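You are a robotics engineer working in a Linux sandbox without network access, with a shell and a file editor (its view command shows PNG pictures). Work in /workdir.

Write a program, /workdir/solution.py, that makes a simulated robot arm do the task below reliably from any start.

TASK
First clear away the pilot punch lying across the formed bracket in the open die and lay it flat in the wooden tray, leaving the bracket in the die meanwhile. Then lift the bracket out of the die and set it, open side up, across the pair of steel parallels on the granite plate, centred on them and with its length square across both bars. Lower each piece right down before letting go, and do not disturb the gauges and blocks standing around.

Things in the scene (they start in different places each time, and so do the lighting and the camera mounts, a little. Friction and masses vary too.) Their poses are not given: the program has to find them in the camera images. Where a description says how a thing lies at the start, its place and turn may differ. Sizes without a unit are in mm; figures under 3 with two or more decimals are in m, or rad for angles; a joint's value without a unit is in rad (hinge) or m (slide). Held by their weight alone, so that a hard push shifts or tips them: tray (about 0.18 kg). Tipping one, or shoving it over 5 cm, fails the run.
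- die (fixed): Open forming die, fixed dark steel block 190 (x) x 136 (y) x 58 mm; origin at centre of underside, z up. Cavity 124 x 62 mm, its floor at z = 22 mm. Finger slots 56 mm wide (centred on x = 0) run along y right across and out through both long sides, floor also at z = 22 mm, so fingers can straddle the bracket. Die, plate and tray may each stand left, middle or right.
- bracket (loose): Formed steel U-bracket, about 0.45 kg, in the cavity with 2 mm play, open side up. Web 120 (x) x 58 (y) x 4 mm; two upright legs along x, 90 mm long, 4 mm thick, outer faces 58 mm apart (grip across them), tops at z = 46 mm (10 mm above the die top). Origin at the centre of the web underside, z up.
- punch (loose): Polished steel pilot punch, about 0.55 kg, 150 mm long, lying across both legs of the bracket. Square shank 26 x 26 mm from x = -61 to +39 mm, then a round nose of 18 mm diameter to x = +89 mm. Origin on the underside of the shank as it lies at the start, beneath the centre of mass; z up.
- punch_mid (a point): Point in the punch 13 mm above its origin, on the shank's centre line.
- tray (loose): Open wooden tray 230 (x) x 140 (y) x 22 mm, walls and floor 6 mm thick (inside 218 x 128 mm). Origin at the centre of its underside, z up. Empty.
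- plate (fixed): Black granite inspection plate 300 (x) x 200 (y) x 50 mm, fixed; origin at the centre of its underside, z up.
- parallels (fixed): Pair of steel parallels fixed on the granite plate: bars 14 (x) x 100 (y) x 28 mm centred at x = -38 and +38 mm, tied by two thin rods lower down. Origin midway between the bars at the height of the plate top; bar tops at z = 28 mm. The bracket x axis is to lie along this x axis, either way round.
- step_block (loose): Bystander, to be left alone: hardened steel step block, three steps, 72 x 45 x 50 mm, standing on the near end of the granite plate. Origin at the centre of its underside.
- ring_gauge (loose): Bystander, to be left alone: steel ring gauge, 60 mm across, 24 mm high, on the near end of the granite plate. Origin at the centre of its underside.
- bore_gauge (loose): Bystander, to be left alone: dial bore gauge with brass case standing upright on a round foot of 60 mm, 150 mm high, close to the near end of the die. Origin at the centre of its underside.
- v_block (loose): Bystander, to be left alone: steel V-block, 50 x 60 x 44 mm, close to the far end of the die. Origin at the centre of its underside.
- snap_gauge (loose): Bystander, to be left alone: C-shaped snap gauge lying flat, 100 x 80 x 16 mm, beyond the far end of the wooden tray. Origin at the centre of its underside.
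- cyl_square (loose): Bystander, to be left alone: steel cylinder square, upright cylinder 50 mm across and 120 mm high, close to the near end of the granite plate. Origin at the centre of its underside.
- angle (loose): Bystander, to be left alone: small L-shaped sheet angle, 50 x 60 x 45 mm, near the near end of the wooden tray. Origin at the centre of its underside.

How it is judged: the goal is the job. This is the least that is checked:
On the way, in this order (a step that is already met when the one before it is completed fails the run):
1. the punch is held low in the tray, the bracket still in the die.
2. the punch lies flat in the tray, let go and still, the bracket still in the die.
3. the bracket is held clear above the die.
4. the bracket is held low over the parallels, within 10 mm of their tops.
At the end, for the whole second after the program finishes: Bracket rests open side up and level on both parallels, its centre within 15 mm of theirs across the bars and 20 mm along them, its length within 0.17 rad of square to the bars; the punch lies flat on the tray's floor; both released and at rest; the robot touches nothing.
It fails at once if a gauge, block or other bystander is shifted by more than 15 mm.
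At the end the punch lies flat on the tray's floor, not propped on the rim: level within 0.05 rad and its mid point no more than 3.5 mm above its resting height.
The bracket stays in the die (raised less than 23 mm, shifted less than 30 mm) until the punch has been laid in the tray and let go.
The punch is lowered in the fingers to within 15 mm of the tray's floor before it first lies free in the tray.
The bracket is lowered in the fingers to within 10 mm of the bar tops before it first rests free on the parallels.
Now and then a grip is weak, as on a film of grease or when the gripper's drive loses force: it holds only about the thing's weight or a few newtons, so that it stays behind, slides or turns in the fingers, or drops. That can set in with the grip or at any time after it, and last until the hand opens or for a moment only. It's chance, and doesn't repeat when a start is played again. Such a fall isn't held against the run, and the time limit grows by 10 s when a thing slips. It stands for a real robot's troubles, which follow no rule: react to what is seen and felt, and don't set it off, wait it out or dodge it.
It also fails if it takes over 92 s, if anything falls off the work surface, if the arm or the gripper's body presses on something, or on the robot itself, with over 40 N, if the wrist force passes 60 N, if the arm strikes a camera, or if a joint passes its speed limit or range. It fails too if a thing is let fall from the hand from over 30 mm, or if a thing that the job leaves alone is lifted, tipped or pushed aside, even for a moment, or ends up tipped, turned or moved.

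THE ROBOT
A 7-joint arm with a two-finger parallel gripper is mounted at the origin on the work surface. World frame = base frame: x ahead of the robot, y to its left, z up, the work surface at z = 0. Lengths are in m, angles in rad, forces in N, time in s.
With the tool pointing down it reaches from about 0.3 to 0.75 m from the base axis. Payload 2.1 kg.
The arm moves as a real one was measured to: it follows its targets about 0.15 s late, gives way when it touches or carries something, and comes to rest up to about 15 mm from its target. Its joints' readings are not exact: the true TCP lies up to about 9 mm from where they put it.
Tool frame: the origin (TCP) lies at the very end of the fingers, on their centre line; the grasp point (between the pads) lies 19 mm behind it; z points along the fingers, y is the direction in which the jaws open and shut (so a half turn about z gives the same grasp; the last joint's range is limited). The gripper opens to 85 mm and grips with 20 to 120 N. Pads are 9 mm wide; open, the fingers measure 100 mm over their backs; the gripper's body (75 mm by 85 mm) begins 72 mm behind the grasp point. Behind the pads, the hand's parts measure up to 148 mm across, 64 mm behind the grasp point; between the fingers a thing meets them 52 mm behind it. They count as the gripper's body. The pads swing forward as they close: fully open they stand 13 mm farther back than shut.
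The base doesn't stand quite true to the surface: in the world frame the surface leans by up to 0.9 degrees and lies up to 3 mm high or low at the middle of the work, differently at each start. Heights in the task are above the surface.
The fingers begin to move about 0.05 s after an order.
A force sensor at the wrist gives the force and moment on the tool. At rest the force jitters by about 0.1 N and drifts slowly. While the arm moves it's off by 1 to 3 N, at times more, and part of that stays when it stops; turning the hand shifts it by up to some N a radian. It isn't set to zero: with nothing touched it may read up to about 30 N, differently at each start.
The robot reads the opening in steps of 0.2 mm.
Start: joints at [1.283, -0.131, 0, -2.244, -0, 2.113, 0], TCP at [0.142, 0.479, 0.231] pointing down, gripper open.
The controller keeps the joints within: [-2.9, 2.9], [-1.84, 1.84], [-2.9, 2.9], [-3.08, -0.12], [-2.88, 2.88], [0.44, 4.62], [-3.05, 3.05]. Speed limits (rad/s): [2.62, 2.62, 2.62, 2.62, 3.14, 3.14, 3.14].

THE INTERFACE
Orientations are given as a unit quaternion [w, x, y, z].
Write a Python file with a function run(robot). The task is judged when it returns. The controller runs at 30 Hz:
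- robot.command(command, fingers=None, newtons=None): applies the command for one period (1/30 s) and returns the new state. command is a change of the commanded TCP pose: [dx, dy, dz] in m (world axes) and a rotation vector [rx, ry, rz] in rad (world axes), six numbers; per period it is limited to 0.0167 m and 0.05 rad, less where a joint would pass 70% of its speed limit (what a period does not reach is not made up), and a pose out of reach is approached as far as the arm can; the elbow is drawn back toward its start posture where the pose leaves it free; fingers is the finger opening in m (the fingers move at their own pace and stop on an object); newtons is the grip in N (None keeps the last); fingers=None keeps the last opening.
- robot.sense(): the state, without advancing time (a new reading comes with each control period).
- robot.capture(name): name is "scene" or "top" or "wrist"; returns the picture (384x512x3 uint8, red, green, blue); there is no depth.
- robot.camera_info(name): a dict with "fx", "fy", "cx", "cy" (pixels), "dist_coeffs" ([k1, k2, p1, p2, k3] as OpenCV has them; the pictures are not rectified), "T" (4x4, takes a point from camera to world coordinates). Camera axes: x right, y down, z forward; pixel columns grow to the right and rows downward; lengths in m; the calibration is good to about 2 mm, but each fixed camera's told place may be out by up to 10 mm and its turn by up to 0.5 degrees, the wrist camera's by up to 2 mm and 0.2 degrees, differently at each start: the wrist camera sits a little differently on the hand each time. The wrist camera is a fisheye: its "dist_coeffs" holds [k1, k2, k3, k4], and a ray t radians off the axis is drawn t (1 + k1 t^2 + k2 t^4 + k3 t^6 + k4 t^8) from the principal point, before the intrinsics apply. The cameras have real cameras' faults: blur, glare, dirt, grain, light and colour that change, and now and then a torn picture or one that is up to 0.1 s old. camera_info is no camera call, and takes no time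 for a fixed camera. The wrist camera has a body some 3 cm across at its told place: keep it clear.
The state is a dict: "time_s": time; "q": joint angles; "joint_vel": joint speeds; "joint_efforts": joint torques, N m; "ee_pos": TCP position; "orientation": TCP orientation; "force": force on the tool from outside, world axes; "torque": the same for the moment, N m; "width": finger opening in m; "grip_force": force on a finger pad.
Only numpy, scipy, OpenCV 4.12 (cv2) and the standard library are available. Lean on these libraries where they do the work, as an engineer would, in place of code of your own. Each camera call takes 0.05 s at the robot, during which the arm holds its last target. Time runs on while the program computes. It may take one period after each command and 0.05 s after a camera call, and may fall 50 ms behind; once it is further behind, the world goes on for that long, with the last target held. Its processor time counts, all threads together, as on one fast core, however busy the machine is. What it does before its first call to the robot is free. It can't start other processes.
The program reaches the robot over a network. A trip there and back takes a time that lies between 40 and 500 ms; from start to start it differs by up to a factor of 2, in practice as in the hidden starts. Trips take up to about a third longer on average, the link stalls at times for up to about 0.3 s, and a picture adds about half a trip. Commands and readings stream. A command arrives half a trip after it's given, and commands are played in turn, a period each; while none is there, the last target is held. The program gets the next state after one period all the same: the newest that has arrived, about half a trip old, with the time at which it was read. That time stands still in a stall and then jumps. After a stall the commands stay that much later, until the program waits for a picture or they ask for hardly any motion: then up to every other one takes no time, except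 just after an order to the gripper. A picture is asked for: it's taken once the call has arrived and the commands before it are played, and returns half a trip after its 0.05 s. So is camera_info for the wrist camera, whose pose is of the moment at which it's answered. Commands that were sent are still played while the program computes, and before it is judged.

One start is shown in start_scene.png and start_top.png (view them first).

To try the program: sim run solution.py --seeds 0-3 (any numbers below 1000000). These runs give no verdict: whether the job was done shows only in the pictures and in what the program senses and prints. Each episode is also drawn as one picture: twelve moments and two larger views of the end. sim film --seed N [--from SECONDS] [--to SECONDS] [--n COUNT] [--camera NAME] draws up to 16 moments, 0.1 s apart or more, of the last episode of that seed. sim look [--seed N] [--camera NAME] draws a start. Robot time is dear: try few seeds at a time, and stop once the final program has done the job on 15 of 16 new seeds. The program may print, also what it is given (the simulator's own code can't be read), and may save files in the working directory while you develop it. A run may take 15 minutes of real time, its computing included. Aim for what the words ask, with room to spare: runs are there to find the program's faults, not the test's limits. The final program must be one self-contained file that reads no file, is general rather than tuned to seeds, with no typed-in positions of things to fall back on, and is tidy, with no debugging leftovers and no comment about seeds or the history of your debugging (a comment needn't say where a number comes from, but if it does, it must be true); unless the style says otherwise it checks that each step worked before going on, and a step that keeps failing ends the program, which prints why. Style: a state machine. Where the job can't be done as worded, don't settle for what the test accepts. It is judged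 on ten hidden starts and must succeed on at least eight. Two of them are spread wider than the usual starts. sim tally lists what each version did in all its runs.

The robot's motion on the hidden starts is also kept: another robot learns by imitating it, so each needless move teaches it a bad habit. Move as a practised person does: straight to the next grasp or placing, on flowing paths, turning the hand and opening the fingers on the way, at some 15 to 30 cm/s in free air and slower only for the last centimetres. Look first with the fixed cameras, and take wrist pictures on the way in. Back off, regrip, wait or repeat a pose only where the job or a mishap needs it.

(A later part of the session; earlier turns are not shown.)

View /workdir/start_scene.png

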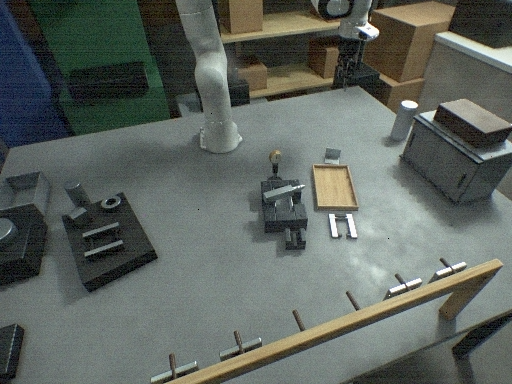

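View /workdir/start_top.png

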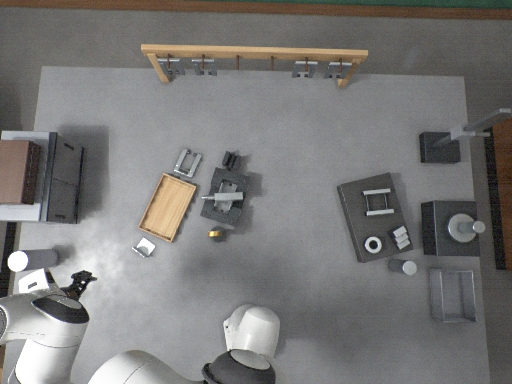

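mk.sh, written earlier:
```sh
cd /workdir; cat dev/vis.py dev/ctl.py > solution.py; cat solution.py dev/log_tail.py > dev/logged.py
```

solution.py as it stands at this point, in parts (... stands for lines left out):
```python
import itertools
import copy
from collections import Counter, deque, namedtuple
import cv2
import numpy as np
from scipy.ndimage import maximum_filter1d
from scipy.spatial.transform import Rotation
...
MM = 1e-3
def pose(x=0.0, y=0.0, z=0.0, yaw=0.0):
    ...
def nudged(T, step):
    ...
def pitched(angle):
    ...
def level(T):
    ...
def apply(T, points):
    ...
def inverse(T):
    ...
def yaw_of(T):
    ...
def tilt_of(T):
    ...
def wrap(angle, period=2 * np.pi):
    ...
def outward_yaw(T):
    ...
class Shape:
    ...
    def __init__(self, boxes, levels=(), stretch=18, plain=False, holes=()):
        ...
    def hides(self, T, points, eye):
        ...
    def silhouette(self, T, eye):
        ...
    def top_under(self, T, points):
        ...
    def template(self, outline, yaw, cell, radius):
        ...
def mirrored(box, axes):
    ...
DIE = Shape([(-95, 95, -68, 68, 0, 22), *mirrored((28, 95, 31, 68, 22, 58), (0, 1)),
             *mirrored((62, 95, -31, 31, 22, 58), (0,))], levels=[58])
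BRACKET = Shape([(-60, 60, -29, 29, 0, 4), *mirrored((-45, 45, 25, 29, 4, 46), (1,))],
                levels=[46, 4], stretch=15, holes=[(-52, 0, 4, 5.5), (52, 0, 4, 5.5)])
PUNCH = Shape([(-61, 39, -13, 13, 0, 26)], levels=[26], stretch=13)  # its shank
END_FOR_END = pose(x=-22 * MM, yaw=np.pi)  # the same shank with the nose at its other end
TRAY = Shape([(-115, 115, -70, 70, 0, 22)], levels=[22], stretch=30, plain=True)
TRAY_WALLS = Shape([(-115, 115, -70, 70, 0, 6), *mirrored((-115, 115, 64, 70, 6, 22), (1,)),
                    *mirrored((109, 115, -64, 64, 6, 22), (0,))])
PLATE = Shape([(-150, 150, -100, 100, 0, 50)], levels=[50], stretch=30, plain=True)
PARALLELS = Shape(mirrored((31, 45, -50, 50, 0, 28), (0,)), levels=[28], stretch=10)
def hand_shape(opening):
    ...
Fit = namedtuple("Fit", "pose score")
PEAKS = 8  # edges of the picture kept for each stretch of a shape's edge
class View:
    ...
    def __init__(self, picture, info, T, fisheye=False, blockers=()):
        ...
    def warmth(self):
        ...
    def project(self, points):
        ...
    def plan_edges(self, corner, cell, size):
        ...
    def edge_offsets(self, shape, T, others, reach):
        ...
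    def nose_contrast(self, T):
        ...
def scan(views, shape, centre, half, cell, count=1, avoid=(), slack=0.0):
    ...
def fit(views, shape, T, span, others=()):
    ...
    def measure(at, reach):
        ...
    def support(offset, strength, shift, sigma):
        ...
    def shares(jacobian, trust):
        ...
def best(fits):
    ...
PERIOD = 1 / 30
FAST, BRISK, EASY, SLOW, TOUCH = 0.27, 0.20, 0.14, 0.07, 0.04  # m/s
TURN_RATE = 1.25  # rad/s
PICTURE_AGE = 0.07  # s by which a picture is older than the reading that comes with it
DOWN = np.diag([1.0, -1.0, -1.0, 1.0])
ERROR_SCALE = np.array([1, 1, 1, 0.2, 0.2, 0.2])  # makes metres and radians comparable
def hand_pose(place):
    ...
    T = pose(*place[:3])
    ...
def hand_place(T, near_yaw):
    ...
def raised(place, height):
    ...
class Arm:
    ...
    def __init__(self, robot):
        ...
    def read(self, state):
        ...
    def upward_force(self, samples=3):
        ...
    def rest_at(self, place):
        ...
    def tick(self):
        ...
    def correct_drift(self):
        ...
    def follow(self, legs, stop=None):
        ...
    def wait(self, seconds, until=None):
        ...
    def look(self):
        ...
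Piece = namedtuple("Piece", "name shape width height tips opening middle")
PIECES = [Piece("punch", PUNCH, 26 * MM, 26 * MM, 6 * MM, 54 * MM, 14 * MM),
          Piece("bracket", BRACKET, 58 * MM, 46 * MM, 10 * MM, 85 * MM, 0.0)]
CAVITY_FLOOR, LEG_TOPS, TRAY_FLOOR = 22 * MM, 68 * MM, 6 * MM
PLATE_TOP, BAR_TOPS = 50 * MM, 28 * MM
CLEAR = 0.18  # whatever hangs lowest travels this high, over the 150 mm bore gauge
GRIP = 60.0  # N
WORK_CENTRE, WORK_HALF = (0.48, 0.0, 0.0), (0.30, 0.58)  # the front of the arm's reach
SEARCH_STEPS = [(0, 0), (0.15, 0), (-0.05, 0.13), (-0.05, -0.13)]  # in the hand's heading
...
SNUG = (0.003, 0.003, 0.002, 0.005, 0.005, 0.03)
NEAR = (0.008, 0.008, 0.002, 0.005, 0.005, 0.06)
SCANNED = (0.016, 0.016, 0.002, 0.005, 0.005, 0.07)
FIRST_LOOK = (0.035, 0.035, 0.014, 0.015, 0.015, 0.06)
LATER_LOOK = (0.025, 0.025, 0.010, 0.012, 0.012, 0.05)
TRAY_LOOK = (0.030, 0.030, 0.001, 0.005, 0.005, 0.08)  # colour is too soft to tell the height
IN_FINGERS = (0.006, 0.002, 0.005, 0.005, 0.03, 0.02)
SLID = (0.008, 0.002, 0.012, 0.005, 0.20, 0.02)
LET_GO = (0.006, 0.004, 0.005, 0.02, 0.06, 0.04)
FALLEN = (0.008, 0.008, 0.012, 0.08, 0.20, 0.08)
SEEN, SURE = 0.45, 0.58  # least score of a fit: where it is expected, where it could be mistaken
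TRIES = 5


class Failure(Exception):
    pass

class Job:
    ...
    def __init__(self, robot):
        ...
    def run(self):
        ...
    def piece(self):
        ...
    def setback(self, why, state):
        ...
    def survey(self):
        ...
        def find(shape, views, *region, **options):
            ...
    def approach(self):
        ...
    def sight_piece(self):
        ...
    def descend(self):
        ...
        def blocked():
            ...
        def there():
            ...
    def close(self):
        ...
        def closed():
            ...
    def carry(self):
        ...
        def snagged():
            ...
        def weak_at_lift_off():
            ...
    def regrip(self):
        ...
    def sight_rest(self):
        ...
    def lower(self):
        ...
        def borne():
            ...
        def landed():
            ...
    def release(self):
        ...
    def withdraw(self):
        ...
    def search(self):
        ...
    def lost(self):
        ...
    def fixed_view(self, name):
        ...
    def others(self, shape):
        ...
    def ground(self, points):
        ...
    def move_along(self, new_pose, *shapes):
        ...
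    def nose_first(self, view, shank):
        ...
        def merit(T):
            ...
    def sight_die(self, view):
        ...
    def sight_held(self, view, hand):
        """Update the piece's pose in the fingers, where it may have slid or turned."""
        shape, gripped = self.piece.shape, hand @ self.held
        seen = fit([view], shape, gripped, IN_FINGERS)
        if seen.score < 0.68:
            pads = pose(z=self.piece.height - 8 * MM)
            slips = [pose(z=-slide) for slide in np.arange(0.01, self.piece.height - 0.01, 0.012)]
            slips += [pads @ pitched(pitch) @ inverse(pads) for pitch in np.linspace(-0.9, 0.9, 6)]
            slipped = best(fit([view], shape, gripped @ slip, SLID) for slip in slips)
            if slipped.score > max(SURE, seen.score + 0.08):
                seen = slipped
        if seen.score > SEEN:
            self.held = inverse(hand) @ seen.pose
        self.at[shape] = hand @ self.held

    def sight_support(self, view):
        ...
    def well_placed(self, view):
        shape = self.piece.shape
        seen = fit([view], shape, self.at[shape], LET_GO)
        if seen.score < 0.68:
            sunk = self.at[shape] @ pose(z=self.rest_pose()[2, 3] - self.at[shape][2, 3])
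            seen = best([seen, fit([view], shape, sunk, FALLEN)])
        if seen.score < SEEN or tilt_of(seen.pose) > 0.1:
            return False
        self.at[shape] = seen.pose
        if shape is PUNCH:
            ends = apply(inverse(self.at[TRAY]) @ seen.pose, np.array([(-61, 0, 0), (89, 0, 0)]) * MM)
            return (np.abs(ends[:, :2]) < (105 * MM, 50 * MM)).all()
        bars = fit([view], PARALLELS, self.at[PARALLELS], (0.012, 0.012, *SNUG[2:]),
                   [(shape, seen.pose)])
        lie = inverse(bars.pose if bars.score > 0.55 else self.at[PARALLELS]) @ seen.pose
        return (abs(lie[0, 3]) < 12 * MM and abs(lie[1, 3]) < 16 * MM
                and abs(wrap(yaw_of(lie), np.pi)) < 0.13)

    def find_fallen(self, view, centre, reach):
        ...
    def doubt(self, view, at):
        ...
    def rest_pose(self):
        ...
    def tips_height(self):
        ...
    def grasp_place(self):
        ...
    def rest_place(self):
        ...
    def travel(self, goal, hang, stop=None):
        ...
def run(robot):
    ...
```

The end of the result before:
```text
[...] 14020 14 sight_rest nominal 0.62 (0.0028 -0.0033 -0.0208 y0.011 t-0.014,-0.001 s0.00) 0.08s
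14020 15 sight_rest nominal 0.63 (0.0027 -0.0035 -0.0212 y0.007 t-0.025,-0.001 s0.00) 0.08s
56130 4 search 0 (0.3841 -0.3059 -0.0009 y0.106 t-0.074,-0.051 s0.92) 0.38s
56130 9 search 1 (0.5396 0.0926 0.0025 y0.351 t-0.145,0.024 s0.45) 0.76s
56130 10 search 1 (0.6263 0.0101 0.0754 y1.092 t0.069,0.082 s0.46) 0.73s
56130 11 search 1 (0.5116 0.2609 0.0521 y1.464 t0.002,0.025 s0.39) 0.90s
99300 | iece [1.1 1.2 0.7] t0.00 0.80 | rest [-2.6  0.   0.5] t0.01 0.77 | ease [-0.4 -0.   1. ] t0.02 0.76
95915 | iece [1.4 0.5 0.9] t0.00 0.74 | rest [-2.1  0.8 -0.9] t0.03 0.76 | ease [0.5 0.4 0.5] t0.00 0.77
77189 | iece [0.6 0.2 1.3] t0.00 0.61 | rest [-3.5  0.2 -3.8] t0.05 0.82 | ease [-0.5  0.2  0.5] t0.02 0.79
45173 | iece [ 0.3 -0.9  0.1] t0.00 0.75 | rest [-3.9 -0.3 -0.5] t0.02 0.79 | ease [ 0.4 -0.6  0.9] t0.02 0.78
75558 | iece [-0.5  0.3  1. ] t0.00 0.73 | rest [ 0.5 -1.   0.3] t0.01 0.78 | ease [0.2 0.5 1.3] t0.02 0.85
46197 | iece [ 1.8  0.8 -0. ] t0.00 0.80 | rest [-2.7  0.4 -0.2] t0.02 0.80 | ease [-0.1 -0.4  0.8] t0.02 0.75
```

```bash
cd /workdir; sed -i 's/seen.score < 0.68/seen.score < CLEAN/' dev/ctl.py; python3 - <<'E'
s=open('dev/ctl.py').read()
s=s.replace("SEEN, SURE = 0.45, 0.58  # least score of a fit: where it is expected, where it could be mistaken","""
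# Least score of a fit: to be believed where the thing is expected, to be believed where it could be
# mistaken for something else, and to need no second thoughts.
SEEN, SURE, CLEAN = 0.45, 0.58, 0.71""")
open('dev/ctl.py','w').write(s)
E
cat > dev/inj2.py <<'E'
_gp=Job.grasp_place; _cl=Job.close; _once=set()
def gp(s):
    g=_gp(s)
    if s.fallen or s.top_error is None: return g
    h=int(abs(s.robot.info['top']['T'][0,3])*1e7); r=np.random.default_rng(h)
    if s.piece.shape is PUNCH:
        a=r.choice([-1,1])*r.uniform(.25,.55); g[3:5]=a*np.array([-np.sin(g[5]),np.cos(g[5])]); g[2]+=.002
        if 'p' not in _once: print('      TURN',round(a,2)); _once.add('p')
    else: g[2]+=r.uniform(.01,.022)
    return g
def cl(s):
    n=_cl(s)
    if s.held is not None and not s.fallen: s.held=pose(0,0,s.piece.tips,0 if s.held[0,0]>0 else np.pi)@DOWN
    return n
Job.grasp_place=gp; Job.close=cl
_rd=Arm.read; _w={'n':0}
def rd(a,st):
    if getattr(a.robot,'st','')=='carry' and len(a.robot.job.todo)==1:
        _w['n']+=1
        if 6<_w['n']<10: st=dict(st,grip_force=25.)
    _rd(a,st)
Arm.read=rd
E
echo 'cat dev/logged.py dev/inj2.py > dev/injected2.py' >> dev/mk.sh; sh dev/mk.sh; sim run dev/injected2.py --seeds 16-18 | grep -v survey; sim run dev/injected.py --seeds 13,19,20 | grep -v 'survey'
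```

```text
seed 16: ran (21.63 s, 0.67 s of it while the program computed)
  peaks (forces smoothed over 0.04 s; joint_speed as a share of its limit): {'wrist_N': 15.13, 'joint_speed': 0.35}
  printed:
      2.8 sight_piece die 0.60[15 6 5 t0.01] punch 0.65[-1 2 0 t0.00]
          TURN 0.33
      2.9 descend err [ 1.  3.  3. 19.  4.  4.]
      6.8 sight_rest punch 0.61[-4 0 2 t0.02] punch 0.91[2 -0 -2 t0.09] punch 0.42[-3 -1 3 t0.71] punch 0.95[-4 -2 2 t0.44] punch 0.96[1 -0 -9 t0.27] punch 0.91[5 0 -15 t0.10] punch 0.35[3 -0 -17 t0.42] punch 0.22[-7 -1 7 t0.75] tray 0.91[1 -6 0 t0.00]
      6.9 lower err [-1.  1. -6.  5.  6. -1.]
      8.7 release punch 0.75[0 -2 -1 t0.01]
     11.5 sight_piece die 0.79[2 -3 1 t0.00] bracket 0.78[1 1 1 t0.00]
     11.6 descend err [-1. -0.  3. -0. -1. -0.]
    13.6 s, bracket: the grip went weak
     17.7 sight_rest bracket 0.58[-3 -1 -2 t0.02] bracket 0.81[-0 -1 -13 t0.02] bracket 0.81[0 -1 -1 t0.02] bracket 0.81[0 -0 11 t0.02] bracket 0.30[4 -2 -11 t1.00] bracket 0.37[5 1 -17 t0.35] bracket 0.70[-7 -2 -15 t0.22] bracket 0.60[2 1 -8 t0.16] bracket 0.59[5 3 -14 t0.48] bracket 0.46[5 -0 -14 t0.73] plate 0.80[-5 -8 -3 t0.00]
     17.9 lower err [ 2. -1.  6.  2.  2.  7.]
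     18.9 release bracket 0.83[-0 -1 3 t0.02] bars 0.79[0 1 3 t0.00]
    Done: the punch is in the tray and the bracket on the parallels.
    key 01029
    END off [ 3.5 -3.4 28.6] yaw 0.019 0.87 0.89
seed 17: ran (22.19 s, 0.66 s of it while the program computed)
  peaks (forces smoothed over 0.04 s; joint_speed as a share of its limit): {'wrist_N': 10.14, 'joint_speed': 0.25}
  printed:
      4.0 sight_piece die 0.75[19 -18 4 t0.00] punch 0.77[-3 -0 0 t0.00]
          TURN 0.3
      4.1 descend err [ 0. -1.  3. 11. -3.  3.]
      7.8 sight_rest punch 0.56[-2 1 -1 t0.02] punch 0.85[4 -1 -3 t0.06] punch 0.36[-1 -2 2 t0.91] punch 0.85[-0 -1 -1 t0.54] punch 0.88[2 -1 -6 t0.22] punch 0.84[6 -1 -13 t0.05] punch 0.46[-2 2 4 t0.53] punch 0.47[-6 1 -4 t0.77] tray 0.90[-6 -4 -0 t0.00]
      8.0 lower err [ 0. -0. -8. -2.  3. -1.]
      9.7 release punch 0.83[1 2 -1 t0.00]
     12.4 sight_piece die 0.85[-0 0 -2 t0.01] bracket 0.71[2 1 0 t0.00]
     12.5 descend err [-1.  2.  2.  7. -2. -4.]
    14.4 s, bracket: the grip went weak
     18.1 sight_rest bracket 0.56[1 -2 -6 t0.06] bracket 0.86[2 0 -11 t0.04] bracket 0.86[2 -0 1 t0.04] bracket 0.86[2 -1 12 t0.04] bracket 0.25[4 -0 -4 t0.99] bracket 0.39[-5 2 -5 t0.35] bracket 0.86[-4 -0 -22 t0.05] bracket 0.86[9 1 -22 t0.04] bracket 0.55[0 -0 -2 t0.62] bracket 0.44[3 -2 2 t0.75] plate 0.71[1 5 0 t0.01]
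     18.3 lower err [  3.  -1.   6. -14.  -7.  -3.]
     19.6 release bracket 0.78[-0 0 3 t0.03] bars 0.62[-2 2 1 t0.00]
    Done: the punch is in the tray and the bracket on the parallels.
    key 09757
    END off [ 7.4 -2.4 27.9] yaw -0.013 0.76 0.89
seed 18: ran (22.63 s, 0.63 s of it while the program computed)
  peaks (forces smoothed over 0.04 s; joint_speed as a share of its limit): {'wrist_N': 8.11, 'joint_speed': 0.37}
  printed:
      3.7 sight_piece die 0.71[4 -6 8 t0.02] punch 0.74[-1 2 -1 t0.00]
          TURN -0.35
      4.0 descend err [-3.  0.  1.  7. -4. 10.]
      8.8 sight_rest punch 0.70[1 0 3 t0.01] punch 0.72[-1 -0 13 t0.05] punch 0.71[8 -0 -1 t0.92] punch 0.88[-3 -1 12 t0.27] punch 0.89[1 0 10 t0.15] punch 0.98[4 1 -2 t0.27] punch 0.94[7 2 -7 t0.35] punch 0.63[-4 0 1 t0.94] tray 0.89[-1 -12 0 t0.00]
      9.0 lower err [  2.   2.  -0.   1. -16.   3.]
     10.6 release punch 0.68[2 0 -3 t0.03] punch 0.67[2 -0 -7 t0.05]
     13.9 sight_piece die 0.62[4 -6 0 t0.02] bracket 0.69[2 -0 1 t0.00]
     14.1 descend err [ 1.  0.  3. -3.  2.  1.]
    15.9 s, bracket: the grip went weak
     18.6 sight_rest bracket 0.65[-4 2 -11 t0.02] bracket 0.79[-3 0 -12 t0.01] bracket 0.79[-3 0 -0 t0.02] bracket 0.80[-2 0 11 t0.02] bracket 0.22[-1 0 -3 t1.07] bracket 0.28[-4 1 -11 t0.38] bracket 0.44[4 -0 -22 t0.06] bracket 0.67[2 1 -14 t0.10] bracket 0.55[5 0 -16 t0.46] bracket 0.44[2 -2 1 t0.72] plate 0.78[5 0 -5 t0.01]
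     18.7 lower err [ 2.  1.  6. -3. -4. -1.]
     20.0 release bracket 0.79[0 2 5 t0.04] bars 0.65[-2 1 2 t0.00]
    Done: the punch is in the tray and the bracket on the parallels.
    key 57721
    END off [ 5.2  0.7 28.8] yaw -0.013 0.87 0.84
seed 16 drawn, picture: /workdir/pics/film_43_16.png
seed 17 drawn, picture: /workdir/pics/film_43_17.png
seed 18 drawn, picture: /workdir/pics/film_43_18.png
3 run
seed 13: ran (35.19 s, 2.93 s of it while the program computed)
  peaks (forces smoothed over 0.04 s; joint_speed as a share of its limit): {'wrist_N': 9.05, 'joint_speed': 0.2}
  printed:
      2.7 sight_piece die 0.77[1 -9 -1 t0.01] punch 0.82[-1 3 1 t0.00]
      2.8 descend err [ 1.  1.  3. -4. -0. -0.]
      3.7 close moved [-1. -0. -3.] F [-0.  0.  3.]
          INJECT punch 0.56
    5.9 s, punch: slipped from the fingers
          found 0.77 [ 0.615 -0.101  0.015] tilt 0.05
          found 0.71 [ 0.617 -0.103  0.003] tilt 0.08
      8.8 descend err [-0.  0.  3. -0.  1.  1.]
    11.7 s, punch: the fingers did not close on it
     10.2 close moved [ 0.  0. -1.] F [ 1. -1. -1.]
          found 0.78 [ 0.612 -0.103  0.013] tilt 0.04
          found 0.88 [ 0.618 -0.101  0.003] tilt 0.07
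     14.3 descend err [-0. -1.  3. -4.  1. -0.]
    17.3 s, punch: the fingers did not close on it
     15.8 close moved [-0.  0. -1.] F [-0.  0.  1.]
          found 0.88 [ 0.617 -0.1   -0.001] tilt 0.06
          found 0.86 [ 0.616 -0.1    0.004] tilt 0.06
     19.9 descend err [-1. -0.  3. -2. -0.  1.]
    22.8 s, punch: the fingers did not close on it
     21.3 close moved [ 0.  0. -1.] F [0. 0. 0.]
          found 0.89 [ 0.616 -0.099 -0.001] tilt 0.06
          found 0.87 [ 0.616 -0.099 -0.002] tilt 0.05
     25.5 descend err [-0. -0.  3. -2. -0. -2.]
    28.4 s, punch: the fingers did not close on it
     26.9 close moved [ 1.  0. -0.] F [-0. -0. -0.]
          found 0.87 [ 0.617 -0.097 -0.   ] tilt 0.08
          found 0.91 [ 0.616 -0.097  0.002] tilt 0.07
     30.9 descend err [-1. -0.  3.  0. -1. -3.]
    Stopped punch: the fingers did not close on it (5 times)
    key 42995
seed 19: ran (17.1 s, 0.97 s of it while the program computed)
  peaks (forces smoothed over 0.04 s; joint_speed as a share of its limit): {'wrist_N': 7.56, 'joint_speed': 0.43}
  printed:
      4.3 sight_piece die 0.74[-3 -18 1 t0.00] punch 0.85[-0 1 -1 t0.00]
      4.6 descend err [ 1.  1.  3. -3.  6.  1.]
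      5.5 close moved [-0.  0. -4.] F [0. 0. 4.]
          INJECT punch 0.28
    7.4 s, punch: slipped from the fingers
          found 0.90 [ 0.402 -0.018 -0.002] tilt 0.01
          found 0.89 [ 0.404 -0.016 -0.002] tilt 0.04
     10.2 descend err [-0. -0.  2.  2.  4.  3.]
     11.4 close moved [ 0.  1. -3.] F [1. 0. 1.]
    14.0 s, punch: its resting place does not show in the wrist picture
     13.4 sight_rest punch 0.92[-1 -0 -0 t0.03] tray 0.30[13 -1 -0 t0.00]
    14.4 s, punch: its resting place does not show in the wrist picture
     14.0 sight_rest punch 0.91[-0 -0 -0 t0.03] tray 0.28[13 1 0 t0.00]
    14.8 s, punch: its resting place does not show in the wrist picture
     14.4 sight_rest punch 0.91[-0 -0 -0 t0.02] tray 0.28[14 1 0 t0.00]
    15.3 s, punch: its resting place does not show in the wrist picture
     14.8 sight_rest punch 0.90[-0 -0 -0 t0.02] tray 0.29[14 1 -0 t0.00]
    Stopped punch: its resting place does not show in the wrist picture (5 times)
    key 44582
seed 20: ran (31.62 s, 3.34 s of it while the program computed)
  peaks (forces smoothed over 0.04 s; joint_speed as a share of its limit): {'wrist_N': 15.73, 'joint_speed': 0.31}
  printed:
      3.5 sight_piece die 0.74[10 5 3 t0.01] punch 0.72[-2 -0 -1 t0.00]
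      3.7 descend err [ 1. -0.  3. -8.  6. -1.]
      4.6 close moved [-0. -1. -3.] F [-0.  0.  2.]
    5.2 s, punch: the grip went weak
      5.5 close moved [-2. -0. -4.] F [-0.  0. -4.]
          INJECT punch 0.34
    7.6 s, punch: slipped from the fingers
          found 0.93 [ 0.445 -0.109 -0.   ] tilt 0.05
          found 0.92 [ 0.446 -0.108 -0.002] tilt 0.06
      9.7 descend err [ 1. -1.  3. -1. -2. -0.]
     11.3 close moved [-2.  3. -1.] F [ 2.  4. -6.]
     13.6 sight_rest punch 0.91[-2 1 -1 t0.05] tray 0.86[-6 -3 1 t0.00]
     13.7 lower err [-1.  1. -6. -0. -5.  0.]
     15.4 release punch 0.81[-2 0 1 t0.03]
     17.9 sight_piece die 0.76[1 -3 -0 t0.02] bracket 0.77[-0 -1 1 t0.00]
     18.1 descend err [-1.  0.  3. -1. -0. -1.]
     19.4 close moved [ 0.  5. -1.] F [-2.  3.  9.]
          INJECT bracket 0.36
    21.5 s, bracket: slipped from the fingers
          found 0.40 [0.567 0.111 0.025] tilt 0.28
          found 0.47 [0.558 0.262 0.061] tilt 0.09
          found 0.39 [0.438 0.223 0.067] tilt 0.04
          found 0.33 [0.455 0.147 0.049] tilt 0.13
    Stopped bracket: not found, or not lying so that it can be taken again
    key 07780
seed 13 drawn, picture: /workdir/pics/film_46_13.png
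seed 19 drawn, picture: /workdir/pics/film_46_19.png
seed 20 drawn, picture: /workdir/pics/film_46_20.png
3 run
```

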